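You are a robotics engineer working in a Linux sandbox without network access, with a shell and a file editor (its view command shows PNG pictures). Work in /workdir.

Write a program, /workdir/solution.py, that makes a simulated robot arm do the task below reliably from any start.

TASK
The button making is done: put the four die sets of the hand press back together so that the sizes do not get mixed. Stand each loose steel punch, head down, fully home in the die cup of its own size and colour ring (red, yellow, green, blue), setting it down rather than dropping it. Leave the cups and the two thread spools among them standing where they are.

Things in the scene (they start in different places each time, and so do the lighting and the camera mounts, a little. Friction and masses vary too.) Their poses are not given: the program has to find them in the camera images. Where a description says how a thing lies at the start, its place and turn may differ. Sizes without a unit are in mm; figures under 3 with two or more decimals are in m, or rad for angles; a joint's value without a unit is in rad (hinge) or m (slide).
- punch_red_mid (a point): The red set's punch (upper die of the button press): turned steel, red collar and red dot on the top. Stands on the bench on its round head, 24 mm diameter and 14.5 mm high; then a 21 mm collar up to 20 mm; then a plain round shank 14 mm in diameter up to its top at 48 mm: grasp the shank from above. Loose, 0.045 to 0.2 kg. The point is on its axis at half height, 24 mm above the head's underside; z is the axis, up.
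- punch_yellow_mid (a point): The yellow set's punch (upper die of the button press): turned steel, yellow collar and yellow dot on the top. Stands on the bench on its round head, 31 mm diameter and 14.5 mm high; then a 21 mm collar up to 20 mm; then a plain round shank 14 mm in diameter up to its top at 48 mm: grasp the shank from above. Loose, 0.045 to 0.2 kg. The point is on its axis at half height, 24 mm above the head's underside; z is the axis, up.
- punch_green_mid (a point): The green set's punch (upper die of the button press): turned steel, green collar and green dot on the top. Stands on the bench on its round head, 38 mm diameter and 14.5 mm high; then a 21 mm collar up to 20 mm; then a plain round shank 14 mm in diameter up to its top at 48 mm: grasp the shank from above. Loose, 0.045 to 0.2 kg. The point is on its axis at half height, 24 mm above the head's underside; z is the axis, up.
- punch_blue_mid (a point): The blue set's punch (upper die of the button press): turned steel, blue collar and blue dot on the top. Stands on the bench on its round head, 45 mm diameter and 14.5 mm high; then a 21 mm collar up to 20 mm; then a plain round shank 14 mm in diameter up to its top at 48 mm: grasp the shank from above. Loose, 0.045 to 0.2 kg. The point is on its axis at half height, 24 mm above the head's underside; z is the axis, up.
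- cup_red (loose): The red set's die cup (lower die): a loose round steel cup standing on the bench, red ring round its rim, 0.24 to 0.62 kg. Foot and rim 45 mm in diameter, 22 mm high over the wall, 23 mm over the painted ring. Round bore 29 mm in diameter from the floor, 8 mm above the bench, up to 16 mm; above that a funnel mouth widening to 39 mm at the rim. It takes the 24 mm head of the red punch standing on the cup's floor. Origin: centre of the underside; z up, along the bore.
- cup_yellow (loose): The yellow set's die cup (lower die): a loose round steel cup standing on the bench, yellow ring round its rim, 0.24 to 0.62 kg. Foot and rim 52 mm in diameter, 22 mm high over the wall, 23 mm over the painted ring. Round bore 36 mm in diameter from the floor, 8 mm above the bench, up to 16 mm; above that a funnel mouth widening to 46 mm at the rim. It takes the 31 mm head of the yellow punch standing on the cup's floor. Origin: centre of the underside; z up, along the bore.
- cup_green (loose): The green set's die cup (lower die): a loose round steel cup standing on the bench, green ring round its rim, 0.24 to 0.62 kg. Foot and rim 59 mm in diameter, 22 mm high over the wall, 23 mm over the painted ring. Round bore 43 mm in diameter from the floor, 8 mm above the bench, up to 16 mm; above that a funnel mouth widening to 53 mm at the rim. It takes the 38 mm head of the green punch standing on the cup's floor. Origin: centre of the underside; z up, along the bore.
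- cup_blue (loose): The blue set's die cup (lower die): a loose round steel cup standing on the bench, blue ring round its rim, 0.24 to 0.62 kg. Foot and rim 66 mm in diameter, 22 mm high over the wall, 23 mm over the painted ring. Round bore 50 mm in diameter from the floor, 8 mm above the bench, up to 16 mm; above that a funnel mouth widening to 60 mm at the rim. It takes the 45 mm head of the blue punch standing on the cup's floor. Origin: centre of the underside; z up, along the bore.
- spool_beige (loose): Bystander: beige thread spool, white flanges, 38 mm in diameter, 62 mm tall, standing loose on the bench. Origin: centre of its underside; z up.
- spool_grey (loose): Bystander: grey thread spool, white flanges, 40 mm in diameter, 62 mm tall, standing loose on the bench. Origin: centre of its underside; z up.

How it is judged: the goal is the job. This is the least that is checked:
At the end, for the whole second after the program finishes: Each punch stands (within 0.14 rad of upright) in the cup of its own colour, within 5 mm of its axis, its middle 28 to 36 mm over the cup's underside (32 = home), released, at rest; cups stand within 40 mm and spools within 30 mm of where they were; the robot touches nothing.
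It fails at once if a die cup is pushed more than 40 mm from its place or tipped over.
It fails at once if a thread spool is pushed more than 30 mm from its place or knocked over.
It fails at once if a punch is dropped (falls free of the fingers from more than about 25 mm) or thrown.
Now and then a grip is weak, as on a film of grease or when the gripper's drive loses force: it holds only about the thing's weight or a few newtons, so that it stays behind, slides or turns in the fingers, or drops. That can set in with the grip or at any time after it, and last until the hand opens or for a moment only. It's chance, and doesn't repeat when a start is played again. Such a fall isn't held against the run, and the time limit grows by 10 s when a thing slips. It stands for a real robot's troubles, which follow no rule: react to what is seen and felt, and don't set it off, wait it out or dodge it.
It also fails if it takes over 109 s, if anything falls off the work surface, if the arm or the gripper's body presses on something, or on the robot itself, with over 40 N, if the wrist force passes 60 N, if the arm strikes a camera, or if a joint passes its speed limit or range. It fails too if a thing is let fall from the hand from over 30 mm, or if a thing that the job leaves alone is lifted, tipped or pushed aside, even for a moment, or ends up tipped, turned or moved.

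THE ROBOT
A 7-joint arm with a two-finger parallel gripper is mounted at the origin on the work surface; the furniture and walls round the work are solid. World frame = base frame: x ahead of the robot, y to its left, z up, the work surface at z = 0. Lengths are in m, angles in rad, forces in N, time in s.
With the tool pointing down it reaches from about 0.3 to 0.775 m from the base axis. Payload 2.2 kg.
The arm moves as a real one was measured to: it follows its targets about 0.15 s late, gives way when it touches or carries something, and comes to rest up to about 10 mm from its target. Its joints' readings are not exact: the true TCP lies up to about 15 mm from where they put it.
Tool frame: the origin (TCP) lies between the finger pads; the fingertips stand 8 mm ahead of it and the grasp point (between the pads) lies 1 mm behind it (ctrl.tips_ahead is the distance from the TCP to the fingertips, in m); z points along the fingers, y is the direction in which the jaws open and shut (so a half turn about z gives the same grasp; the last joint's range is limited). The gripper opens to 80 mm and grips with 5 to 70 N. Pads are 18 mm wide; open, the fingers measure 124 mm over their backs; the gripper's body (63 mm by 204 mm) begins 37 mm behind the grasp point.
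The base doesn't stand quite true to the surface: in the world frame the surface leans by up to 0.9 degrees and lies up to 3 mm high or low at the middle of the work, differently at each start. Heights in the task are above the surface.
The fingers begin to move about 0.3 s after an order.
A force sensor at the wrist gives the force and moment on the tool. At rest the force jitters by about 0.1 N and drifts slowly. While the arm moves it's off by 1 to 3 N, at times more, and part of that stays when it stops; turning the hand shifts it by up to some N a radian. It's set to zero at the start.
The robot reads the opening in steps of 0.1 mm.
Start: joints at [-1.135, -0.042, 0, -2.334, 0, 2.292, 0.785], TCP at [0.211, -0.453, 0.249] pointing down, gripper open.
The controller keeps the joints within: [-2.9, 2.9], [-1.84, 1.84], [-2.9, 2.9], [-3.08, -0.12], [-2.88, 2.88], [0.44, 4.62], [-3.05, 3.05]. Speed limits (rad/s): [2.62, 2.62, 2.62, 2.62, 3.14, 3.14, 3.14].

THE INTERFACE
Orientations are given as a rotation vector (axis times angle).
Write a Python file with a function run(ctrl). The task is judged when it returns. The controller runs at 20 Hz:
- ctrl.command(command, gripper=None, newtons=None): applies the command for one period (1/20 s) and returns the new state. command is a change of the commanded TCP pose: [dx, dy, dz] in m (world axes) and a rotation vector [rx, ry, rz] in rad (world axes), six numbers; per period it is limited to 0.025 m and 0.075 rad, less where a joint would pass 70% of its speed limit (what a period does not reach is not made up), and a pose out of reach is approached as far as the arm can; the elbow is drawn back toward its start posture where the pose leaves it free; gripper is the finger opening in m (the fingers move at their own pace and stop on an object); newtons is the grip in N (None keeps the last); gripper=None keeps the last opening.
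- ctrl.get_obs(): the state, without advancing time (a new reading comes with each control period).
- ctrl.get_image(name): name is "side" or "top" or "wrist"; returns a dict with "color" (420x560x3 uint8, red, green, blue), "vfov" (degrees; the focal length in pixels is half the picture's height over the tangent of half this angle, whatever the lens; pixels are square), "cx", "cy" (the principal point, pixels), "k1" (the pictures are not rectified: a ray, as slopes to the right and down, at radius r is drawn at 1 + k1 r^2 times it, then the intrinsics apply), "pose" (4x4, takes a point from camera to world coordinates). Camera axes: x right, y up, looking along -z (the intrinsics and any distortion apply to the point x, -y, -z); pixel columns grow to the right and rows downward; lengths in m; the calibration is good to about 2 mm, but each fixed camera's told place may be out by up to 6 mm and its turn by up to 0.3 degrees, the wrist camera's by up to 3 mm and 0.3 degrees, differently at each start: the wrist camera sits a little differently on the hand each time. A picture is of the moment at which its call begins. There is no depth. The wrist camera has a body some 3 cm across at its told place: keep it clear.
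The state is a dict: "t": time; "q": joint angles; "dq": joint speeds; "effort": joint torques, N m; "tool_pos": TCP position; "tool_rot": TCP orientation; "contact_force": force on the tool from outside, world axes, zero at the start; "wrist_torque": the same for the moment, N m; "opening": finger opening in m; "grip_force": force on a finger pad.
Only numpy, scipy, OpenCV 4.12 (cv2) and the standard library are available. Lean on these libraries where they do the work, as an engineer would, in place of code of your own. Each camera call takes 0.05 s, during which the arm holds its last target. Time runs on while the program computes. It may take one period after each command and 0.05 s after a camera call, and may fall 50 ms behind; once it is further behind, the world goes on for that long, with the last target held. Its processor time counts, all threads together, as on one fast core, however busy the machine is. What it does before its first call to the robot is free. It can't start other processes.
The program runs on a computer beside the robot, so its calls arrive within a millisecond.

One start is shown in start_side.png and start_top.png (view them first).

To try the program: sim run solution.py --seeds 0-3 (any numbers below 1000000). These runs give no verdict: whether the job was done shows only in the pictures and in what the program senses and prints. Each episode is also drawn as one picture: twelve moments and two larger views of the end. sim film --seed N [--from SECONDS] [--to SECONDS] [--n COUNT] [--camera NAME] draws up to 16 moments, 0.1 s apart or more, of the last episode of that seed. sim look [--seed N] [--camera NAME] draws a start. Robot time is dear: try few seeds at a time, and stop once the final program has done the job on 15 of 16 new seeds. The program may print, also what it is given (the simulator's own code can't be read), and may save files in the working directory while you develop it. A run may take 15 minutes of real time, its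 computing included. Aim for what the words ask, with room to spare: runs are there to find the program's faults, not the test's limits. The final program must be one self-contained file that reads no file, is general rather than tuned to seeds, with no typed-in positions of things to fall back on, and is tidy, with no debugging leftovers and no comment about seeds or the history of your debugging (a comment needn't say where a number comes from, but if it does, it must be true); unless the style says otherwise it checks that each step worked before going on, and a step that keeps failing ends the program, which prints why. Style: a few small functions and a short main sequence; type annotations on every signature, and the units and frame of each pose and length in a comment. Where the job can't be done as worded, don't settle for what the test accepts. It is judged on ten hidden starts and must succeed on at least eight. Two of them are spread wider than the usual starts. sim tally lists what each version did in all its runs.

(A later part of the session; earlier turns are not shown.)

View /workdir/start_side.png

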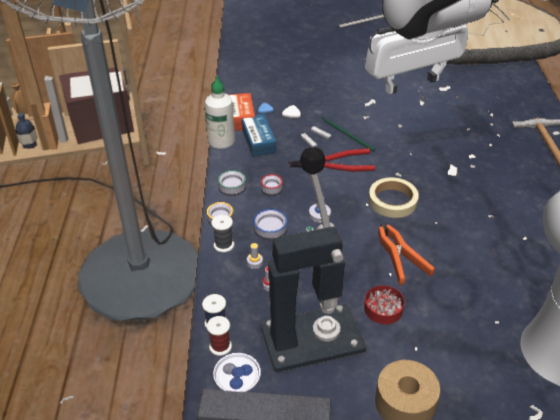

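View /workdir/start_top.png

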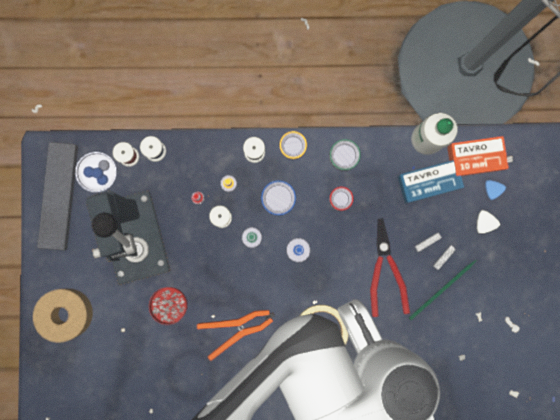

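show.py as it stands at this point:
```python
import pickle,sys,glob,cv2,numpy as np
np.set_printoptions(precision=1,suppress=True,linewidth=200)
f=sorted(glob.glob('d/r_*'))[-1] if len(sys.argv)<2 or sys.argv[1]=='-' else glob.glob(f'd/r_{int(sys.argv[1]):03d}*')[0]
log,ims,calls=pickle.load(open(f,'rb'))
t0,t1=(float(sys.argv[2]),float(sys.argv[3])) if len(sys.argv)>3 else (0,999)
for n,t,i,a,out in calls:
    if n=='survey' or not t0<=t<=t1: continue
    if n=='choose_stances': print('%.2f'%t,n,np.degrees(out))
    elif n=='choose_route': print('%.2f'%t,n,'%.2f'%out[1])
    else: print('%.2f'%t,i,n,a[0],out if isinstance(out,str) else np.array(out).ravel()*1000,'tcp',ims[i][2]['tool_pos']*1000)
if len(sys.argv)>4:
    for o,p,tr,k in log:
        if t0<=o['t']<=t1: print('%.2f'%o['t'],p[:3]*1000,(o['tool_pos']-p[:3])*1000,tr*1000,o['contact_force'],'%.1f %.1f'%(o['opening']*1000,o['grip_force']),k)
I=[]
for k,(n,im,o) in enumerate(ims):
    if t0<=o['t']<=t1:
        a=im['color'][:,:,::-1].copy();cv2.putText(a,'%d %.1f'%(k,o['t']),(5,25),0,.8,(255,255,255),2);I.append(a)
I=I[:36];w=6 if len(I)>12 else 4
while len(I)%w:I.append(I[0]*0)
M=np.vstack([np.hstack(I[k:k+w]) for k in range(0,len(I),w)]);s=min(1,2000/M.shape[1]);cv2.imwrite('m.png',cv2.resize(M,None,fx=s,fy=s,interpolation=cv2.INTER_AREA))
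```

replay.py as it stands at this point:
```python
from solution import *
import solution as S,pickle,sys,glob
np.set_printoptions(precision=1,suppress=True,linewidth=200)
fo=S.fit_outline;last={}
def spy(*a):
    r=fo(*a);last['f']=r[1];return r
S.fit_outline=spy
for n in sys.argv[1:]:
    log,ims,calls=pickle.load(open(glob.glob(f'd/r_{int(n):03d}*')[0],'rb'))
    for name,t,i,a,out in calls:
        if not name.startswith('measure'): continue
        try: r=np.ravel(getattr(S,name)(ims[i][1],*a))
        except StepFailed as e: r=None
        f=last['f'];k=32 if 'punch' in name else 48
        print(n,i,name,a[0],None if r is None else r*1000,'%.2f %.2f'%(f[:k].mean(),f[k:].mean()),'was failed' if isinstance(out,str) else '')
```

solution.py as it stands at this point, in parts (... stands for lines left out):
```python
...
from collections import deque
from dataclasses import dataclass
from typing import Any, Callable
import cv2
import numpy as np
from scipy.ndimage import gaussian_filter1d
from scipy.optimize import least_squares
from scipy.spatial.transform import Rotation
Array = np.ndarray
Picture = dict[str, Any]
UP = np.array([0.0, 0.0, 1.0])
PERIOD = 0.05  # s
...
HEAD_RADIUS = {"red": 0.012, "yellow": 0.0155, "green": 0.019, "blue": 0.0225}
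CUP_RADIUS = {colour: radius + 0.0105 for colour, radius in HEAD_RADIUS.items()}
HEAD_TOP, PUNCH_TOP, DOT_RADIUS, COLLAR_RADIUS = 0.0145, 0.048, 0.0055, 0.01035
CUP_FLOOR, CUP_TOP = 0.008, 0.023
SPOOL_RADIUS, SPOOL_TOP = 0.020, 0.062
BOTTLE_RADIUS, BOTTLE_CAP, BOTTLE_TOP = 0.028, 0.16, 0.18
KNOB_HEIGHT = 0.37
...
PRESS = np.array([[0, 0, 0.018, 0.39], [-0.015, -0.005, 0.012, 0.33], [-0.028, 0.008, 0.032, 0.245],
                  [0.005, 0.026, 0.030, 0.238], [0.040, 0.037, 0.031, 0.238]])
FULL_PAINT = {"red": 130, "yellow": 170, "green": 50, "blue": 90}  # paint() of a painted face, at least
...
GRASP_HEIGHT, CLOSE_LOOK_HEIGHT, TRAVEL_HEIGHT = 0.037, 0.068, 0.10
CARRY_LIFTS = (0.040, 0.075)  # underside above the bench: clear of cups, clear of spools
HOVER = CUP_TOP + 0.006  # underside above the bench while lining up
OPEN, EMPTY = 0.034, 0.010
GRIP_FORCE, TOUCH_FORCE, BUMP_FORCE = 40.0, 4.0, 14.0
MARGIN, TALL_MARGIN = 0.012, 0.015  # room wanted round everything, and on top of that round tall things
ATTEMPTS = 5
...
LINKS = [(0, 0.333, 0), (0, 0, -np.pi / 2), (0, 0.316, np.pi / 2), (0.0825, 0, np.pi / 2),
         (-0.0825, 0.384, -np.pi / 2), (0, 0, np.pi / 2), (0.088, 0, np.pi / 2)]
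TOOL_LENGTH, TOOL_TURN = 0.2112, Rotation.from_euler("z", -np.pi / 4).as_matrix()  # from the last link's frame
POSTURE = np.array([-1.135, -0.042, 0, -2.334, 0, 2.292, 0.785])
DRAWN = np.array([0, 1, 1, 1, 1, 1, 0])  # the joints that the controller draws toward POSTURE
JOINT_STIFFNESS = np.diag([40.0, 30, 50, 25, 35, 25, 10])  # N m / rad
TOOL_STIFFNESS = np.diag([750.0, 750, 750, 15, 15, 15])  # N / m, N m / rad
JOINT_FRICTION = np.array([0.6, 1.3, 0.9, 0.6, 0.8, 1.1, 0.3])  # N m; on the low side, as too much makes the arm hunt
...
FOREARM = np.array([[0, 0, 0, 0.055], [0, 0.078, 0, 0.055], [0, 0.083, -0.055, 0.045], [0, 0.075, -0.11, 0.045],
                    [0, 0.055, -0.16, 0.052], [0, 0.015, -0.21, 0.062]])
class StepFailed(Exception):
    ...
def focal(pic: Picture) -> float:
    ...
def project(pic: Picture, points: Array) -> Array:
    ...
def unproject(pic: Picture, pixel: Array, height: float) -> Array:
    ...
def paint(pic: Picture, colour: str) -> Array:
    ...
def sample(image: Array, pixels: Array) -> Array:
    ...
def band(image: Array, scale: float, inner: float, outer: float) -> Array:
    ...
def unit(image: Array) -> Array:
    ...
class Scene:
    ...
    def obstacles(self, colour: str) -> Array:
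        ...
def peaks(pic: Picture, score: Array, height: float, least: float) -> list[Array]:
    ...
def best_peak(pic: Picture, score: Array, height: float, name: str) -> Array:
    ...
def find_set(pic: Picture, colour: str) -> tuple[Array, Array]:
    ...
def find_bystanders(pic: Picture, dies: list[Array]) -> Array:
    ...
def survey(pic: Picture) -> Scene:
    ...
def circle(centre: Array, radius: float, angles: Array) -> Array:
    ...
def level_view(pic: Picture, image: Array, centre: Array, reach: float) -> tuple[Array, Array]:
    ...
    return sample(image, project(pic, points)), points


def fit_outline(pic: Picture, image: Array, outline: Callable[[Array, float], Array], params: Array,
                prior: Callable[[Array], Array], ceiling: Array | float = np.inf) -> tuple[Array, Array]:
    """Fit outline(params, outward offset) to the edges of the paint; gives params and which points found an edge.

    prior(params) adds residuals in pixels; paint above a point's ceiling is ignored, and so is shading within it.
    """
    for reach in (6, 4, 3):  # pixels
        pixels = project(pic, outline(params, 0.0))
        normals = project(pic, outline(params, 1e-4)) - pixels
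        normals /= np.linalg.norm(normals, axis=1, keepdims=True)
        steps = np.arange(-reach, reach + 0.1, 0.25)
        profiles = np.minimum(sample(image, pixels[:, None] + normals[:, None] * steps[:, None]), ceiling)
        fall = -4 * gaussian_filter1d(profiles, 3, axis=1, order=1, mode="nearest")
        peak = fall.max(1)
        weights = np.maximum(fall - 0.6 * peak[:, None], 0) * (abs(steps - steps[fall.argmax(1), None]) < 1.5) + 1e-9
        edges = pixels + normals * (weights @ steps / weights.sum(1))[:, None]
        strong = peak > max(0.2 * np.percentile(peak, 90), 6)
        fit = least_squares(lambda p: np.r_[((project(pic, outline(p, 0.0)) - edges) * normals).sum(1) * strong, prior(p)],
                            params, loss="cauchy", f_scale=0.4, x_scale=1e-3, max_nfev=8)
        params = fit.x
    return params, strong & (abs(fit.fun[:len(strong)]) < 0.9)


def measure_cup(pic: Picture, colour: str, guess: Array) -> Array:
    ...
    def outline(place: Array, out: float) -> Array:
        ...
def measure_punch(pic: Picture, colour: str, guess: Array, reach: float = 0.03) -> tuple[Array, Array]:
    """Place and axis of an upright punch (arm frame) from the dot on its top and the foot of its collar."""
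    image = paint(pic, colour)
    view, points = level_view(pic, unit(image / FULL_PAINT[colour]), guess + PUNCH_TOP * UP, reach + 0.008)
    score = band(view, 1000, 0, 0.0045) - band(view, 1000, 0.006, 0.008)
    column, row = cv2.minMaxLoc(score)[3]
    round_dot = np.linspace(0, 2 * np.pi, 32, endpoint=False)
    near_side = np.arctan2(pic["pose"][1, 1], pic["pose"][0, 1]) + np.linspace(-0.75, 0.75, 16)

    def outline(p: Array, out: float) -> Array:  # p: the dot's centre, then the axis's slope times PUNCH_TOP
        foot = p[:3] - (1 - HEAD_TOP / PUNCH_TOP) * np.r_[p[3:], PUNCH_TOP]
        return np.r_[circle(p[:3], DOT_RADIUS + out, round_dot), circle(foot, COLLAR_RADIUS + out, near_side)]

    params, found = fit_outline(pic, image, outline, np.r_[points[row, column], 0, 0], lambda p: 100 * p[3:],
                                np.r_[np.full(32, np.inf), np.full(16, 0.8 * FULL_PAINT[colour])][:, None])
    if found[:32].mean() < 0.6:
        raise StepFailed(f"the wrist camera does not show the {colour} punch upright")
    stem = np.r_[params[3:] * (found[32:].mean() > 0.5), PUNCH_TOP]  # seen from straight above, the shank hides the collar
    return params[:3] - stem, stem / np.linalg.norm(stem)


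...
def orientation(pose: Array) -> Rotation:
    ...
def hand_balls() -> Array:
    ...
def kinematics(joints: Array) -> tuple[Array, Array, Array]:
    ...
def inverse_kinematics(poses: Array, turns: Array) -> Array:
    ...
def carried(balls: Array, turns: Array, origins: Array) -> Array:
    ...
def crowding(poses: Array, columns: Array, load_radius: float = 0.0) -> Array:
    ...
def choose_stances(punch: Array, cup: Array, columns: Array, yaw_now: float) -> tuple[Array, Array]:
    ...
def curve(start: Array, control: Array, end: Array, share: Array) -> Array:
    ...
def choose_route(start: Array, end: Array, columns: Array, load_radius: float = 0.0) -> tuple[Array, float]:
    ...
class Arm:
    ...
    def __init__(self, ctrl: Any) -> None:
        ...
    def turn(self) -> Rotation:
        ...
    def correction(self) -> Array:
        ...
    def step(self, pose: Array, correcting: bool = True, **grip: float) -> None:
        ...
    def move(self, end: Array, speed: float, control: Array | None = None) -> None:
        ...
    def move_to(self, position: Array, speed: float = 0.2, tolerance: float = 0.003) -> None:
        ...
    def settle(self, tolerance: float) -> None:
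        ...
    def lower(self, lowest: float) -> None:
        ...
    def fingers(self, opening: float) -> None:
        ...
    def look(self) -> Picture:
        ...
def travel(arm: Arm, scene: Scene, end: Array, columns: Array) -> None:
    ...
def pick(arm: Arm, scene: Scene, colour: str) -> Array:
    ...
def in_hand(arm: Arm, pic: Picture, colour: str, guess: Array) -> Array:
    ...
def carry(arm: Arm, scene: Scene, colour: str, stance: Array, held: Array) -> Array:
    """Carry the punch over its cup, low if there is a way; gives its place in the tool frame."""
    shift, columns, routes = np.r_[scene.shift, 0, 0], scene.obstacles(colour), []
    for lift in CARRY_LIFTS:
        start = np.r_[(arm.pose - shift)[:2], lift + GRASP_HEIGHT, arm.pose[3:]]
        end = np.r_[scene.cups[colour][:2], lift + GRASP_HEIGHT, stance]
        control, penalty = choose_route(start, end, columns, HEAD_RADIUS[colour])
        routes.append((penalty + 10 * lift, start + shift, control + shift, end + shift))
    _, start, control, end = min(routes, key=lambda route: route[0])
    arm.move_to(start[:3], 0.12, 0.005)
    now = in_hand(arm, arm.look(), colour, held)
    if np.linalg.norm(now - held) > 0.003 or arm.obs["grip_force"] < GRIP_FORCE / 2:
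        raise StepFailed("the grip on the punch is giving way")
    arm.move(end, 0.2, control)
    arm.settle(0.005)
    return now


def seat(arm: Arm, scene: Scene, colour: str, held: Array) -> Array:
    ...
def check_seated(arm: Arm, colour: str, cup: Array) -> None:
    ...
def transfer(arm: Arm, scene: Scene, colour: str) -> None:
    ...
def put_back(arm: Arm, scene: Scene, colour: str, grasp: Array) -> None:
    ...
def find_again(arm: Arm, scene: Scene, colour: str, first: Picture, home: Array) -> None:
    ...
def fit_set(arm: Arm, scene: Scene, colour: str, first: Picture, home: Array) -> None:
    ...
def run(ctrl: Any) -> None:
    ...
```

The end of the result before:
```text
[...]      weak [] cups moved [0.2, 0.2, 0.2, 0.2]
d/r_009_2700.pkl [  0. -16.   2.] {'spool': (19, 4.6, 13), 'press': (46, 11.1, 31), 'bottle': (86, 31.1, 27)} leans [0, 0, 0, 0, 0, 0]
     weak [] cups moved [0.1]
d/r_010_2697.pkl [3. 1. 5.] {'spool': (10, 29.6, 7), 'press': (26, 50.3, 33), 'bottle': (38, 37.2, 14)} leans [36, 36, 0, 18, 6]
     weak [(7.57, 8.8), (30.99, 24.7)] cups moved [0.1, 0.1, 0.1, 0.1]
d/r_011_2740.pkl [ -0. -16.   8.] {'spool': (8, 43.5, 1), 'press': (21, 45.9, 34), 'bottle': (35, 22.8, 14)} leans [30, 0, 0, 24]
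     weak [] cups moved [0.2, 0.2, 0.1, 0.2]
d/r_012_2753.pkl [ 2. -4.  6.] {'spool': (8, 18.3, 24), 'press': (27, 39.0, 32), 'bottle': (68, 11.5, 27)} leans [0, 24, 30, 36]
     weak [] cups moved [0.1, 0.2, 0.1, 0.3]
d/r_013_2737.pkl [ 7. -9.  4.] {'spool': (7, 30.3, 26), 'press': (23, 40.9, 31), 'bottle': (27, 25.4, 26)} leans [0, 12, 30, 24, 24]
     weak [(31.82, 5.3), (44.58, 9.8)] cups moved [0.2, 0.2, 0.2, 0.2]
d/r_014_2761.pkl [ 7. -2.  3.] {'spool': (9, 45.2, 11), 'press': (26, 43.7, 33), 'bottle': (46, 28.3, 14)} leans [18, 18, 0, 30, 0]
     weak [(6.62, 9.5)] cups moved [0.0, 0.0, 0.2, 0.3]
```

```bash
cd /workdir; python3 show.py 13 29 38 1 | cut -c1-160 | awk 'NR<12 || NR%3==0'; python3 show.py 10 5 8.5 1| cut -c1-160 | awk 'NR<8 || NR%3==0'; python3 show.py 9 13 31
```

View /workdir/m.png

```text
29.51 16 measure_punch red [ 502.  -207.4    3.5    4.8   15.   999.9] tcp [ 502.1 -208.8   67.7]
31.71 17 measure_punch red [ 502.6 -207.6    4.4   11.9   13.9  999.8] tcp [ 503.  -207.9   40.9]
31.71 17 in_hand red [-18.4  -0.6  31.5] tcp [ 503.  -207.9   40.9]
31.71 choose_route 0.00
31.77 choose_route 0.00
32.87 18 measure_punch red [ 500.4 -206.3   42.2   14.8   12.7  999.8] tcp [ 501.4 -206.2   80.8]
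32.87 18 in_hand red [-20.   -0.6  33.1] tcp [ 501.4 -206.2   80.8]
34.87 19 measure_punch red [ 342.1 -382.    39.7    8.     5.5 1000. ] tcp [ 342.9 -382.    79.2]
34.87 19 in_hand red [-20.3  -0.5  33.9] tcp [ 342.9 -382.    79.2]
34.87 19 measure_cup red [ 337.5 -381.8    3.1] tcp [ 342.9 -382.    79.2]
35.92 20 measure_punch red [ 338.7 -382.7   32.     7.5    7.3  999.9] tcp [ 339.5 -382.6   71.5]
35.92 20 in_hand red [-20.4  -0.5  33.9] tcp [ 339.5 -382.6   71.5]
29.06 [ 501.9 -207.8   70. ] [-4.4  0.8  4.3] [  4.3  -1.8  -4.4 -12.1 -12.3  -5.2] [-1.   0.2  0.9] 34.0 0.0 {}
29.21 [ 501.9 -207.8   70. ] [-2.4  0.5 -3.2] [  4.3  -1.7  -3.5 -11.4 -12.9  -5. ] [-0.4  0.3 -0.1] 34.0 0.0 {}
29.36 [ 501.9 -207.8   70. ] [-0.5 -0.7 -2.8] [  1.6  -0.4   2.4  -8.1 -12.4  -2. ] [-0.5  0.3 -0.1] 34.0 0.0 {}
29.56 [ 501.9 -207.7   69.3] [ 0.6 -1.1 -0.9] [  2.8   0.   -0.5 -15.1 -15.5  -6.9] [-0.4  0.4 -0.1] 34.0 0.0 {}
29.71 [ 502.  -207.5   61.2] [ 0.9 -0.6  7.5] [  4.3   0.   -2.6 -10.  -17.7  -7. ] [0.1 0.4 0.1] 34.0 0.0 {}
29.86 [ 502.1 -207.1   49.4] [-0.4  0.4 14. ] [  4.3  -0.1  -3.6 -12.1 -15.7  -6.8] [-0.2 -0.4  0.4] 34.0 0.0 {}
30.01 [ 502.1 -206.9   41.2] [-3.6  1.7  9.2] [  4.5  -0.4  -3.9 -11.3 -16.2  -7.1] [ 0.4 -0.1 -0.4] 34.0 0.0 {}
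30.16 [ 502.1 -206.9   40.5] [-3.2  1.9 -0.8] [  4.7  -1.4  -3.3  -9.9 -13.6  -5.7] [-0.3  0.3 -1. ] 34.0 0.0 {}
30.31 [ 502.1 -206.9   40.5] [-0.4  0.4 -2.4] [ 4.1 -1.4 -1.3 -7.9 -3.8 -6.3] [-0.4  0.7 -0.1] 34.0 0.0 {}
30.46 [ 502.1 -206.9   40.5] [ 1.3 -0.8 -1.3] [ 0.9 -0.2  2.4 -9.9  1.2 -7.4] [-0.   0.2 -0. ] 34.0 0.0 {}
30.61 [ 502.1 -206.9   40.5] [ 1.3 -0.8 -1.2] [ -1.7   0.8   5.3 -11.7   3.9  -5.8] [-0.4  0.5 -0. ] 34.0 0.0 {}
30.76 [ 502.1 -206.9   40.5] [ 1.5 -1.2 -0.1] [-2.   1.   5.4 -7.   4.5 -4.3] [-0.2  0.3  0.4] 34.0 0.0 {}
30.91 [ 502.1 -206.9   40.5] [ 1.1 -1.2  0.5] [-2.1  1.2  5.3 -1.1  5.  -2.7] [-0.3  0.3  0. ] 34.0 0.0 {}
31.06 [ 502.1 -206.9   40.5] [ 0.9 -1.   0.4] [-2.   1.3  4.9  3.5  5.1 -1.5] [-0.4  0.1 -0.1] 34.0 0.0 {'gripper': 0.0, 'newtons': 40.0}
31.21 [ 502.1 -206.9   40.5] [ 0.9 -1.   0.4] [-2.   1.3  4.9  3.5  5.1 -1.5] [-0.4  0.2 -0. ] 34.0 0.0 {'gripper': 0.0, 'newtons': 40.0}
31.36 [ 502.1 -206.9   40.5] [ 0.9 -1.   0.4] [-2.   1.3  4.9  3.5  5.1 -1.5] [-0.4  0.1 -0.1] 31.8 0.0 {'gripper': 0.0, 'newtons': 40.0}
31.51 [ 502.1 -206.9   40.5] [ 0.9 -1.   0.4] [-2.   1.3  4.9  3.5  5.1 -1.5] [-0.2  0.4 -0.1] 18.3 0.0 {'gripper': 0.0, 'newtons': 40.0}
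31.66 [ 502.1 -206.9   40.5] [ 0.9 -1.   0.3] [-2.   1.3  4.9  3.5  5.1 -1.5] [-0.4  0.  -0.2] 13.1 40.0 {'gripper': 0.0, 'newtons': 40.0}
31.92 [ 502.1 -206.9   45.9] [ 0.9 -0.8 -5. ] [-2.7  1.6  6.2 19.8  6.2  4.3] [-0.1  0.7 -0.4] 13.9 1.6 {}
32.07 [ 502.1 -206.9   58.2] [  1.9  -0.7 -13.8] [-3.3  0.7  5.8 17.8  9.6  5. ] [-0.2 -0.9 -0.8] 13.1 40.0 {}
32.22 [ 502.1 -206.9   71.5] [  4.9  -2.  -15.6] [-4.3  0.3  5.5 15.1 13.9  6.1] [ 0.1  0.2 -0.8] 13.1 40.0 {}
32.37 [ 502.1 -206.9   79.8] [ 5.6 -2.5 -9.1] [-4.7  0.7  5.1 12.6 15.9  6. ] [-0.7 -0.4 -0. ] 13.1 40.0 {}
32.52 [ 502.1 -206.9   80.5] [ 3.4 -1.4  0.3] [-4.4  1.8  4.6  8.6 17.9  3.8] [-0.1  0.7  0.2] 13.1 40.0 {}
32.67 [ 502.1 -206.9   80.5] [0.6 0.  1.3] [-4.1  1.8  4.2 12.4 13.6 -2.4] [-0.6  0.2 -0.7] 13.1 40.0 {}
32.82 [ 502.1 -206.9   80.5] [-0.7  0.6  0.3] [-3.   1.3  3.7 17.2  6.8 -6.4] [-0.3  0.3 -0.8] 13.1 40.0 {}
33.02 [ 499.  -210.3   80.5] [2.2 3.8 0.2] [-4.8  0.2  4.3 16.8 -3.4  6.7] [ 0.3  0.3 -0.4] 13.1 40.0 {}
33.17 [ 490.4 -219.7   80.5] [ 8.2  8.7 -0.6] [-4.7  0.3  4.3 16.8 -3.9  7.6] [ 0.7  0.3 -0.4] 13.1 40.0 {}
33.32 [ 477.3 -234.    80.5] [13.1 11.9 -2.7] [-4.7  0.5  4.6 13.8 -1.5 14.5] [-0.2  0.1  0.2] 13.1 40.0 {}
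33.47 [ 460.9 -252.    80.5] [16.8 13.8 -3.4] [-4.7  0.6  4.8  8.4  3.4 24.5] [-0.4 -1.4 -2.3] 13.1 40.0 {}
33.62 [ 442.2 -272.3   80.5] [19.5 15.4 -2.4] [-4.7  1.   4.7  8.8  2.9 23.8] [ 1.3 -0.8 -0.8] 13.1 40.0 {}
33.77 [ 422.5 -293.9   80.5] [19.8 16.6 -2. ] [-4.6  1.3  4.6  9.2  2.1 23.4] [ 0.2  0.6 -1.3] 13.1 40.0 {}
33.92 [ 402.8 -315.4   80.5] [18.7 16.4 -2. ] [-3.5  0.9  4.4 11.6  0.3 23.6] [0.2 1.3 1. ] 13.1 40.0 {}
34.07 [ 384.2 -335.7   80.5] [16.2 16.3 -2.1] [-1.9 -0.1  4.2 15.1 -2.1 24.3] [-0.2  0.7 -1. ] 13.1 40.0 {}
34.22 [ 367.8 -353.7   80.5] [14.6 14.  -1.1] [-0.8 -0.9  1.1 20.  -3.2 24.5] [-0.9  0.5  0. ] 13.1 40.0 {}
34.37 [ 354.7 -368.    80.5] [11.1 11.3  0.1] [ 0.2 -1.8 -2.3 25.1 -4.2 25. ] [-1.  -0.7 -0.6] 13.1 40.0 {}
34.52 [ 346.  -377.4   80.5] [ 6.9  7.3 -0.3] [ 0.  -2.  -2.2 24.3 -4.4 24.7] [-0.8 -0.7 -0.7] 13.1 40.0 {}
34.67 [ 342.9 -380.9   80.5] [ 2.2  1.7 -1.2] [ 0.  -1.8 -1.8 23.3 -5.1 24.6] [-0.9  0.2 -0.8] 13.1 40.0 {}
34.82 [ 342.9 -380.9   80.5] [ 0.  -1.2 -1.3] [-0.5  0.9  1.1 -8.4  2.3 11.1] [-0.3 -0.3 -0.5] 13.1 40.0 {}
35.02 [ 341.1 -381.3   77. ] [2.9 0.3 2.1] [  0.2  -0.1  -3.5 -20.5  -3.3   5.8] [0.  0.2 0. ] 13.1 40.0 {}
35.17 [ 338.6 -381.8   72.1] [3.  2.3 4.1] [  0.5  -0.2  -3.4 -16.7 -12.9  -4.9] [-0.8  0.8  0.4] 13.1 40.0 {}
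35.32 [ 338.3 -381.8   71.7] [ 0.3  2.9 -0.2] [  1.1  -1.8  -2.7   2.3 -13.1   6.9] [-0.2  0.5 -0.6] 13.1 40.0 {}
35.47 [ 338.3 -381.8   71.7] [-1.1  1.5 -1.9] [  1.3  -2.2  -1.   24.8 -11.8  19.3] [-0.5  0.3 -0.8] 13.1 40.0 {}
35.62 [ 338.3 -381.8   71.7] [ 0.6 -1.  -0.5] [ 0.9 -1.2 -0.1 24.7 -5.1 15.7] [-0.   0.5 -0.1] 13.1 40.0 {}
35.77 [ 338.3 -381.8   71.7] [ 1.1 -1.2  0. ] [-0.7  0.5  0.8 -4.6  6.7  1.6] [-0.4  0.4 -0.6] 13.1 40.0 {}
35.97 [ 338.3 -381.8   71.7] [ 1.1  0.  -0.9] [ -1.4   1.2   2.4 -24.5  14.1  -7.8] [-0.3  0.2 -0.9] 13.1 40.0 {}
36.12 [ 338.4 -381.6   70.6] [ 1.3  0.5 -0.5] [  0.4  -1.3  -2.7 -15.2   2.9   1. ] [-0.2  0.3 -0.7] 13.1 40.0 {}
36.27 [ 338.4 -381.6   67.3] [1.2 0.6 2.6] [  1.4  -2.8  -3.  -11.6  -9.2   4.8] [-0.4  0.2 -0.4] 13.1 40.0 {}
36.42 [ 338.4 -381.6   64. ] [0.2 1.1 3.7] [  1.6  -2.8  -3.4  -9.3 -16.3  -3.1] [ 0.1  0.3 -0.5] 13.1 40.0 {}
36.57 [ 338.4 -381.6   60.7] [-1.2  1.4  2.6] [  2.   -3.   -3.3  -9.  -19.1  -5.6] [ 0.3  0.1 -0.3] 13.1 40.0 {}
36.72 [ 338.4 -381.6   57.4] [-1.7  1.7  2. ] [  2.3  -3.2  -3.   -9.3 -19.5  -5.5] [-0.4  0.8 -1.2] 13.1 40.0 {}
36.87 [ 338.4 -381.6   54.1] [-1.2  1.7  2.7] [  2.4  -3.4  -2.9  -9.3 -19.8  -5.5] [-0.   0.3 -0.3] 13.1 40.0 {}
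37.02 [ 338.4 -381.6   50.8] [-0.9  1.5  3.2] [  2.5  -3.5  -3.   -9.1 -20.1  -5.5] [ 0.1  0.4 -0.4] 13.1 40.0 {}
37.17 [ 338.4 -381.6   47.5] [-1.1  1.4  3. ] [  2.6  -3.7  -3.   -9.2 -20.2  -5.3] [ 0.1  0.7 -0.8] 13.1 40.0 {}
37.32 [ 338.4 -381.6   50.3] [-0.3  0.6  0. ] [  2.5  -3.7  -3.2  -9.3 -19.3  -4.2] [-1.3  0.9  5.2] 13.1 40.0 {'gripper': 0.034, 'newtons': 40.0}
37.47 [ 338.4 -381.6   50.3] [-0.2  0.5  0.1] [  2.5  -3.7  -3.2  -9.3 -19.3  -4.2] [-0.1  0.3  0. ] 13.1 40.0 {'gripper': 0.034, 'newtons': 40.0}
37.62 [ 338.4 -381.6   50.3] [-0.1  0.6  0.1] [  2.5  -3.7  -3.2  -9.3 -19.3  -4.2] [-0.2  0.4 -0.2] 15.2 0.0 {'gripper': 0.034, 'newtons': 40.0}
37.77 [ 338.4 -381.6   50.3] [0.2 0.6 0.2] [  2.5  -3.7  -3.2  -9.3 -19.3  -4.2] [-0.2  0.3 -0.2] 28.7 0.0 {'gripper': 0.034, 'newtons': 40.0}
37.92 [ 338.4 -381.6   52.7] [ 0.3  0.6 -2.1] [-1.6  0.5  6.4 16.1  3.4  3.8] [-0.1  0.5  0.1] 33.8 0.0 {}
6.91 3 measure_punch yellow [ 366.9 -413.8    2.8   18.4   20.7  999.6] tcp [ 367.8 -412.8   39.2]
6.91 3 in_hand yellow [-22.5   0.   28.7] tcp [ 367.8 -412.8   39.2]
6.91 choose_route 0.18
6.97 choose_route 0.00
8.02 4 measure_punch yellow [ 365.9 -413.7   38.2   19.8   22.3  999.6] tcp [ 367.2 -412.2   78.6]
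8.02 4 in_hand yellow [-25.3   0.1  31.6] tcp [ 367.2 -412.2   78.6]
5.01 [ 366.8 -413.    38.5] [-2.4  2.6  3.6] [  2.6  -2.9  -3.6 -10.6 -15.8  -0.6] [-0.9  1.2 -0.4] 34.0 0.0 {}
5.11 [ 366.8 -413.    38.5] [-1.8  3.  -2.3] [ 2.8 -3.4 -2.7 -8.9 -1.1  1.9] [-0.5  0.9 -1.2] 34.0 0.0 {}
5.26 [ 366.8 -413.    38.5] [ 1.1  0.3 -1.6] [ 2.3 -3.  -1.4 -2.1  4.3 -3.9] [ 0.  -0.3  0.2] 34.0 0.0 {}
5.41 [ 366.8 -413.    38.5] [ 1.9 -1.2 -0.5] [ 0.5 -1.  -0.  -2.1  6.9 -3.9] [-0.   0.7 -0.1] 34.0 0.0 {}
5.56 [ 366.8 -413.    38.5] [ 2.  -1.2 -0.5] [-1.1  0.7  1.7 -3.   8.9 -4.1] [-0.1  0.5  0.2] 34.0 0.0 {}
5.71 [ 366.8 -413.    38.5] [ 2.  -0.8 -0.7] [-1.8  1.1  3.2 -1.4  9.5 -3.1] [0.1 0.5 0.1] 34.0 0.0 {}
5.86 [ 366.8 -413.    38.5] [ 2.  -0.8 -0.6] [-2.5  1.5  4.5 -0.3 10.1 -2.6] [-0.   0.4  0.3] 34.0 0.0 {}
6.01 [ 366.8 -413.    38.5] [ 1.7 -1.  -0.3] [-3.   1.9  5.4 -0.9 11.1 -2.9] [0.1 0.3 0.3] 34.0 0.0 {}
6.16 [ 366.8 -413.    38.5] [ 1.4 -0.9  0.1] [-3.   2.   5.1 -3.5 12.  -4.1] [0.1 0.5 0.4] 34.0 0.0 {}
6.31 [ 366.8 -413.    38.5] [ 1.2 -0.3  0.4] [-3.   1.9  4.9 -4.8 12.4 -4.7] [0.1 0.6 0.7] 34.0 0.0 {'gripper': 0.0, 'newtons': 40.0}
6.46 [ 366.8 -413.    38.5] [1.2 0.1 0.4] [-3.   1.9  4.9 -4.8 12.4 -4.7] [0.1 0.6 0.1] 34.0 0.0 {'gripper': 0.0, 'newtons': 40.0}
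6.61 [ 366.8 -413.    38.5] [1.1 0.1 0.5] [-3.   1.9  4.9 -4.8 12.4 -4.7] [0.2 0.4 0.6] 27.8 0.0 {'gripper': 0.0, 'newtons': 40.0}
6.76 [ 366.8 -413.    38.5] [1.1 0.1 0.6] [-3.   1.9  4.9 -4.8 12.4 -4.7] [ 0.5 -0.  -0.5] 13.4 26.1 {'gripper': 0.0, 'newtons': 40.0}
7.02 [ 366.8 -413.    39.2] [ 0.8  0.4 -0. ] [-3.4  2.1  5.7  7.3  9.5 -0.4] [ 0.1  0.5 -0.3] 13.2 40.0 {}
7.17 [ 366.8 -413.    47.6] [ 0.5 -0.  -8.1] [-3.7  2.4  6.3 17.7  7.2  2.8] [-0.1  0.2 -0.7] 13.2 40.0 {}
7.32 [ 366.8 -413.    60.8] [  0.9  -1.8 -16. ] [-3.4  2.7  6.4 16.7  7.7  3.4] [-0.2  0.  -0.7] 13.2 40.0 {}
7.47 [ 366.8 -413.    73.1] [  3.1  -3.7 -14.1] [-3.6  3.2  6.2 15.4  9.3  3.8] [ 0.   1.4 -0.8] 13.2 40.0 {}
7.62 [ 366.8 -413.    78.5] [ 3.5 -3.5 -5. ] [-3.9  3.6  5.5 14.8 10.7  3.6] [ 0.6 -0.9 -0.6] 13.1 40.0 {}
7.77 [ 366.8 -413.    78.5] [ 1.9 -1.6  1.2] [-4.   3.5  4.9 12.4 11.7  2.1] [ 0.1  0.1 -0.2] 13.1 40.0 {}
7.92 [ 366.8 -413.    78.5] [0.6 0.6 0.2] [-3.7  3.   4.4 17.1 10.1  3.1] [ 0.3  0.4 -0.7] 13.1 40.0 {}
8.12 [ 366.8 -413.    76.3] [-0.   0.5  2.3] [  0.7  -1.9  -3.8 -10.9  -3.4   6.7] [-0.1  0.3 -0.7] 13.1 40.0 {}
8.27 [ 366.8 -413.    68. ] [-0.3  1.2  8.2] [ 1.6 -2.1 -3.9 -9.2 -9.5  0.9] [0.6 0.6 0.2] 13.1 40.0 {}
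8.42 [ 366.8 -413.    61.2] [-1.3  2.3  6.4] [  2.6  -2.1  -4.   -9.3 -14.2  -3.4] [ 0.6  0.4 -1.4] 13.1 40.0 {}
13.32 choose_route 0.00
15.07 8 measure_punch green [ 536.1 -389.4    2.7   12.5  -12.5  999.8] tcp [ 538.6 -387.4  100.3]
16.18 9 measure_punch green [ 536.  -387.9    3.4   19.3  -30.   999.4] tcp [ 537.6 -389.5   70.9]
17.88 10 measure_punch green [ 533.9 -387.6    4.7   34.6  -55.8  997.8] tcp [ 537.  -389.1   41.1]
17.88 10 in_hand green [-2.6  1.9 36.4] tcp [ 537.  -389.1   41.1]
17.88 choose_route 0.00
17.94 choose_route 0.00
19.04 11 measure_punch green [ 534.4 -390.5   41.1  -12.7   26.4  999.6] tcp [ 535.3 -388.1   77.6]
19.04 11 in_hand green [ 1.7  1.9 36.5] tcp [ 535.3 -388.1   77.6]
22.89 12 measure_punch green [ 533.1 -389.9    2.6   14.1  -10.9  999.8] tcp [ 535.4 -388.5  101.8]
22.89 choose_stances [[-60.   0.]
 [-60.   0.]]
22.95 choose_route 0.00
23.65 13 measure_punch green [ 533.2 -389.7    2.2   10.4   -9.7  999.9] tcp [ 533.3 -391.1  103.4]
24.75 14 measure_punch green [ 533.3 -388.     3.3   17.9  -32.8  999.3] tcp [ 533.7 -391.2   70.5]
26.55 15 measure_punch green [ 530.7 -388.2    4.7   37.1  -55.   997.8] tcp [ 534.2 -390.2   40.9]
26.55 15 in_hand green [-3.5  1.9 36.2] tcp [ 534.2 -390.2   40.9]
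26.55 choose_route 0.00
26.61 choose_route 0.00
27.71 16 measure_punch green [ 530.9 -390.6   42.   -14.3   24.3  999.6] tcp [ 532.  -388.8   78.3]
27.71 16 in_hand green [ 0.9  1.7 36.2] tcp [ 532.  -388.8   78.3]
```

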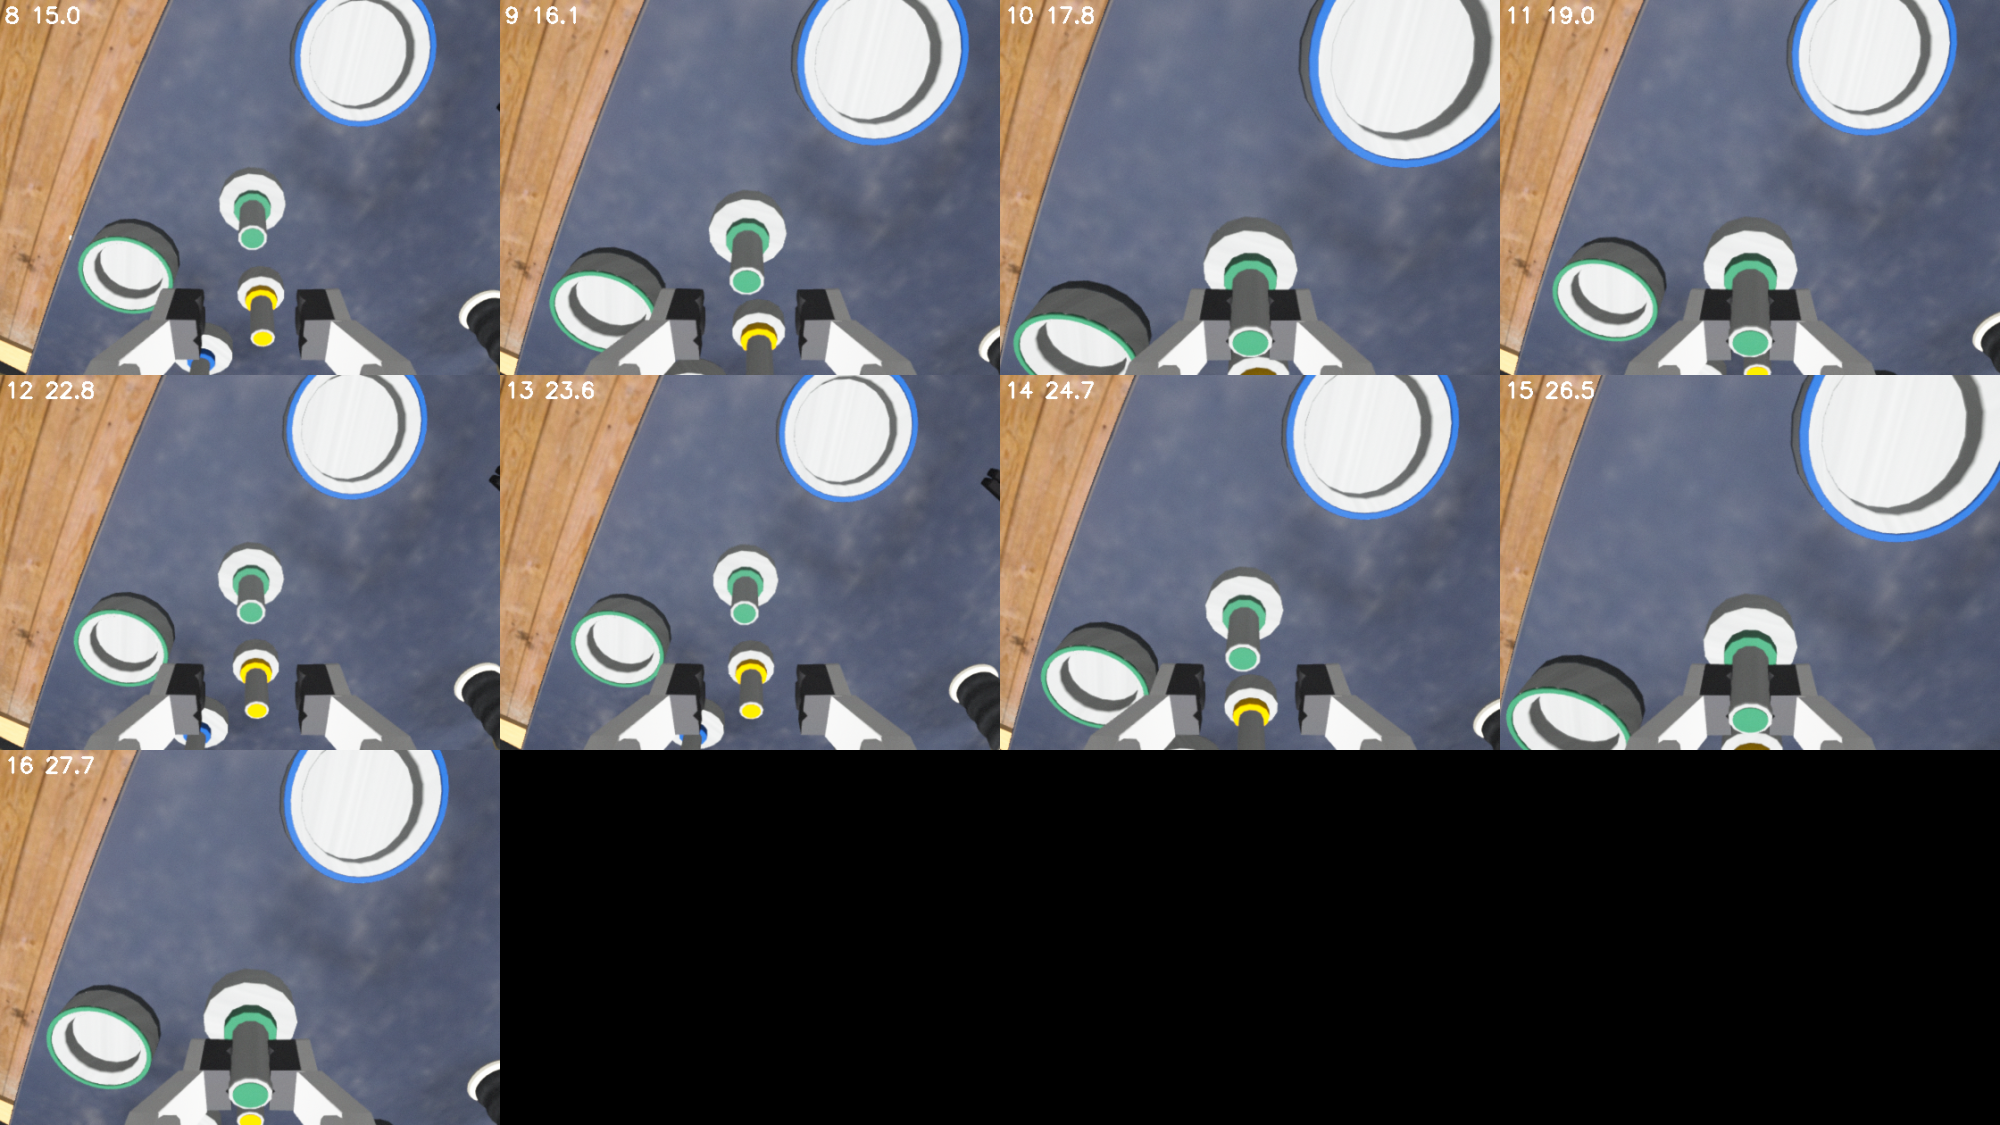

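```bash
cd /workdir; python3 - <<'E'
s=open('solution.py').read()
def sub(a,b):
    global s
    assert a in s,a
    s=s.replace(a,b)
sub(", ceiling: Array | float = np.inf","")
sub("prior(params) adds residuals in pixels; paint above a point's ceiling is ignored, and so is shading within it.","prior(params) adds residuals in pixels that steady what the picture leaves open.")
sub("np.minimum(sample(image, pixels[:, None] + normals[:, None] * steps[:, None]), ceiling)","sample(image, pixels[:, None] + normals[:, None] * steps[:, None])")
sub('''    params, found = fit_outline(pic, image, outline, np.r_[points[row, column], 0, 0], lambda p: 100 * p[3:],
                                np.r_[np.full(32, np.inf), np.full(16, 0.8 * FULL_PAINT[colour])][:, None])
''','''    unshaded = image * 220 / np.maximum(pic["color"].max(2), 50)  # so that the collar's side matches its top
    params, found = fit_outline(pic, unshaded, outline, np.r_[points[row, column], 0, 0], lambda p: 100 * p[3:])
''')
sub("np.linalg.norm(now - held) > 0.003","np.linalg.norm(now - held) > 0.006")
open('solution.py','w').write(s)
E
cat > replay2.py <<'E'
from solution import *
import solution as S,pickle,sys,glob
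np.set_printoptions(precision=1,suppress=True,linewidth=200)
fo=S.fit_outline;last={}
def spy(*a):
    r=fo(*a);last['f']=r[1];return r
S.fit_outline=spy
for n in sys.argv[1:]:
    log,ims,calls=pickle.load(open(glob.glob(f'd/r_{int(n):03d}*')[0],'rb'));A=[];F=[];C=[];cup=None;dz=[]
    for name,t,i,a,out in calls:
        if not name.startswith('measure') or isinstance(out,str): continue
        try: r=getattr(S,name)(ims[i][1],*a)
        except StepFailed as e: print('FAIL',n,i,name);continue
        f=last['f']
        if 'punch' in name:
            A.append(np.arccos(r[1][2]));F.append((f[:32].mean(),f[32:].mean()))
            if cup and cup[0]==i and ims[i][2]['opening']>.03: d=r[0]-cup[1]-CUP_FLOOR*UP;dz.append((np.hypot(*d[:2]),d[2]))
        else: C.append(f.mean());cup=(i,r)
    print(n,'tilt %.3f %.3f'%(np.median(A),max(A)),'min found',np.min(F,0).round(2).tolist(),'cup %.2f'%min(C),np.array(dz).T.ravel()*1000)
E
python3 replay2.py $(seq 4 14); python3 show.py 8 43 46 1 | cut -c1-100 | awk 'NR<5 || NR%2==0'; python3 - <<'E'
from solution import *
import pickle,glob
log,ims,calls=pickle.load(open(glob.glob('d/r_008*')[0],'rb'));sc=Scene(**calls[0][4]);print(sc)
st=[c for c in calls if c[0]=='choose_stances'][-1];print(st[4],[crowding(np.array([[*st[3][0][:2],z,*st[4][0]]]),st[3][2]) for z in (.037,.05,.068,.1)])
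E
```

```text
4 tilt 0.012 0.025 min found [1.0, 1.0] cup 0.53 [ 0.8  1.7  1.2  0.9 -1.1 -2.8 -1.3 -1.9]
5 tilt 0.031 0.043 min found [1.0, 1.0] cup 0.47 [ 0.7  1.4  1.1  0.9 -1.4 -1.9 -1.1 -1.2]
6 tilt 0.033 0.043 min found [1.0, 1.0] cup 0.47 [ 1.1  2.1  2.2  0.8 -3.  -1.9 -2.  -0.7]
7 tilt 0.033 0.042 min found [1.0, 0.94] cup 0.58 [ 1.4  0.7  1.7  3.2 -0.9 -2.2 -2.  -2.7]
8 tilt 0.016 0.028 min found [1.0, 1.0] cup 0.45 [ 0.8  1.3  1.4  0.9 -3.  -0.7 -1.4 -3.1]
9 tilt 0.018 0.023 min found [1.0, 1.0] cup 0.77 [ 0.7 -0.2]
10 tilt 0.031 0.039 min found [1.0, 0.31] cup 0.52 [ 0.9  1.7  1.6  1.5 -2.  -1.5 -0.8 -0.4]
11 tilt 0.033 0.041 min found [1.0, 1.0] cup 0.46 [ 0.1  2.   1.6  0.4 -0.7 -1.7 -1.4 -0.5]
12 tilt 0.022 0.031 min found [1.0, 1.0] cup 0.50 [ 1.   0.3  0.3  0.4 -1.6 -1.3 -1.  -1.3]
13 tilt 0.018 0.031 min found [1.0, 1.0] cup 0.48 [ 1.1  1.4  0.6  0.5 -1.6 -1.1 -3.2 -1.8]
14 tilt 0.032 0.047 min found [1.0, 1.0] cup 0.52 [ 0.8  1.4  1.2  1.3 -2.3 -2.2 -4.  -0.6]
43.60 23 measure_punch red [ 522.  -180.9   -0.3   -8.5   10.6  999.9] tcp [ 523.8 -183.2   66.7]
43.00 [ 522.  -181.5   72.2] [-2.7 -0.4 12.6] [  3.4  -0.9  -4.2   6.8 -14.7  -0.4] [-0.8 -0.5  0.8]
43.05 [ 522.  -181.6   69.5] [-3.  -0.3 10.6] [  3.5  -0.9  -4.3   6.6 -14.7  -0.4] [-0.8 -0.3  0.5]
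43.10 [ 522.  -181.6   67.6] [-3.3 -0.1  7.6] [  3.6  -0.9  -4.2   6.3 -14.8  -0.5] [ 0.1 -0.6 -0.6]
43.20 [ 522.  -181.6   67. ] [-3.4  0.3  0.2] [  3.2  -0.9  -2.5   8.1 -10.4   1.3] [-0.3  0.5  0.2]
43.30 [ 522.  -181.6   67. ] [-2.6  0.2 -3.1] [ 1.2 -0.6  2.  11.5 -0.4  5.5] [-0.1  0.3 -0.9] 34.0 
43.40 [ 522.  -181.6   67. ] [-0.4 -0.8 -2. ] [-0.4 -0.2  5.3 13.4  6.   8.3] [-0.5  0.8 -0.5] 34.0 
43.50 [ 522.  -181.6   67. ] [ 1.6 -1.5 -0.6] [-1.3  0.3  5.1 13.5  6.5  8.3] [-0.  -0.2 -0. ] 34.0 
43.65 [ 522.  -181.6   66.4] [ 1.4 -1.4  0.1] [-1.3  0.6  2.8  5.9 -5.2  4.2] [-0.3  0.3  0. ] 34.0 
43.75 [ 521.9 -181.5   62.2] [ 1.3 -1.5  3.8] [  1.8   0.1  -3.2   2.9 -17.2  -1. ] [ 0.1 -0.   0.2]
43.85 [ 521.9 -181.2   55.6] [ 0.2 -1.   8.9] [  3.2  -0.5  -3.4   5.1 -14.9  -0.2] [ 0.2 -0.3 -0. ]
43.95 [ 521.8 -181.    48.1] [-0.7 -0.8 12.3] [  3.4  -0.7  -3.9   4.7 -15.2  -0.6] [-0.3 -0.3 -0.6]
44.05 [ 521.7 -180.7   41.4] [-1.3 -0.6 11.6] [  3.5  -0.8  -4.2   4.5 -15.3  -0.8] [-0.6  0.1  0.6]
44.15 [ 521.7 -180.6   37.3] [-2.1 -0.   6.8] [  3.6  -0.9  -4.2   4.2 -15.3  -0.9] [-0.6 -0.  -0.3]
44.25 [ 521.7 -180.5   36.7] [-2.8  0.5  0.1] [  3.5  -0.9  -2.9   5.4 -12.5   0.3] [-0.3 -0.2 -0.2]
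44.35 [ 521.7 -180.5   36.7] [-2.4  0.4 -2.6] [ 2.2 -0.7  0.4 10.  -3.6  3.7] [-0.6  0.4 -0.6] 34.0 
44.45 [ 521.7 -180.5   36.7] [-0.4 -0.6 -1.5] [ 0.5 -0.2  4.  12.8  3.7  6.8] [ 0.4 -0.6 -0.2] 34.0 
44.55 [ 521.7 -180.5   36.7] [ 1.5 -1.4 -0.4] [-0.7  0.2  5.1 13.7  6.5  7.8] [ 0.2  0.3 -0.5] 34.0 
44.65 [ 521.7 -180.5   36.7] [ 1.6 -1.3 -0. ] [-1.9  0.8  5.1 12.5  5.5  7.1] [-0.1  0.1  0.1] 34.0 
44.75 [ 521.7 -180.5   36.7] [ 1.3 -1.2 -0.2] [-2.9  1.3  5.3 10.7  3.4  6.4] [-0.4 -0.1 -0.4] 34.0 
44.85 [ 521.7 -180.5   36.7] [ 1.2 -1.1 -0.3] [-3.3  1.5  5.4 10.2  2.8  6.2] [-0.3 -0.1 -0.2] 34.0 
44.95 [ 521.7 -180.5   36.7] [ 1.2 -0.9 -0.5] [-3.4  1.5  5.5 10.3  2.8  6.3] [-0.2 -0.2 -0.2] 34.0 
45.05 [ 521.7 -180.5   36.7] [ 1.2 -0.8 -0.6] [-3.5  1.6  5.5 10.3  2.8  6.3] [-0.3  0.1 -0.1] 34.0 
45.15 [ 521.7 -180.5   36.7] [ 1.2 -0.8 -0.8] [-3.6  1.6  5.6 10.4  2.9  6.3] [-0.2 -0.1 -0.2] 34.0 
45.25 [ 521.7 -180.5   36.7] [ 1.2 -0.8 -0.8] [-3.7  1.7  5.7 10.5  2.9  6.3] [-0.4  0.1 -0.1] 34.0 
45.35 [ 521.7 -180.5   36.7] [ 1.3 -0.9 -0.7] [-3.8  1.8  5.7 10.6  3.   6.4] [-0.1  0.   0. ] 34.0 
45.45 [ 521.7 -180.5   36.7] [ 1.3 -0.8 -0.6] [-3.8  1.8  5.8 10.6  3.1  6.4] [-0.2 -0.1 -0. ] 34.0 
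45.55 [ 521.7 -180.5   36.7] [ 1.3 -0.8 -0.6] [-3.8  1.8  5.8 10.6  3.1  6.4] [-0.3 -0.1 -0.1] 34.0 
45.65 [ 521.7 -180.5   36.7] [ 1.2 -0.8 -0.6] [-3.8  1.8  5.8 10.6  3.1  6.4] [-0.2 -0.2 -0. ] 34.0 
45.75 [ 521.7 -180.5   36.7] [ 1.2 -0.8 -0.6] [-3.8  1.8  5.8 10.6  3.1  6.4] [-0.1 -0.1 -0.1] 31.8 
45.85 [ 521.7 -180.5   36.7] [ 1.2 -0.8 -0.6] [-3.8  1.8  5.8 10.6  3.1  6.4] [-0.1 -0.1 -0.2] 23.2 
45.95 [ 521.7 -180.5   36.7] [ 1.2 -0.8 -0.6] [-3.8  1.8  5.8 10.6  3.1  6.4] [-0.1 -0.1  0.2] 13.5 
Scene(cups={'red': array([ 0.43861263, -0.36098569,  0.        ]), 'yellow': array([ 0.5708201, -0.3405002,  0.       ]), 'green': array([ 0.45769284, -0.15485192,  0.        ]), 'blue': array([ 0.53733655, -0.44612603,  0.        ])}, punches={'red': array([ 0.52725124, -0.16946671,  0.        ]), 'yellow': array([ 0.34303621, -0.29638198,  0.        ]), 'green': array([ 0.45930158, -0.42717854,  0.        ]), 'blue': array([ 0.41434215, -0.22503116,  0.        ])}, bystanders=array([[ 0.5223887 , -0.27654496,  0.02      ,  0.062     ],
       [ 0.57515225, -0.22858108,  0.02      ,  0.062     ],
       [ 0.4410631 , -0.68817664,  0.02      ,  0.062     ],
       [ 0.59260686, -0.07149107,  0.02      ,  0.062     ],
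       [ 0.58297998, -0.02191462,  0.02      ,  0.062     ],
       [ 0.07648799, -0.22125208,  0.02      ,  0.062     ],
       [ 0.43252546, -0.05958566,  0.033     ,  0.39      ],
       [ 0.41752546, -0.06458566,  0.027     ,  0.33      ],
       [ 0.40452546, -0.05158566,  0.047     ,  0.245     ],
       [ 0.43752546, -0.03358566,  0.045     ,  0.238     ],
       [ 0.47252546, -0.02258566,  0.046     ,  0.238     ],
       [ 0.60278838, -0.59314185,  0.043     ,  0.18      ]]), shift=array([0., 0., 0.]))
(array([2.0943951 , 0.52359878]), array([2.0943951 , 0.52359878])) [array([0.45474309]), array([0.00940606]), array([0.00119343]), array([0.00111501])]
```

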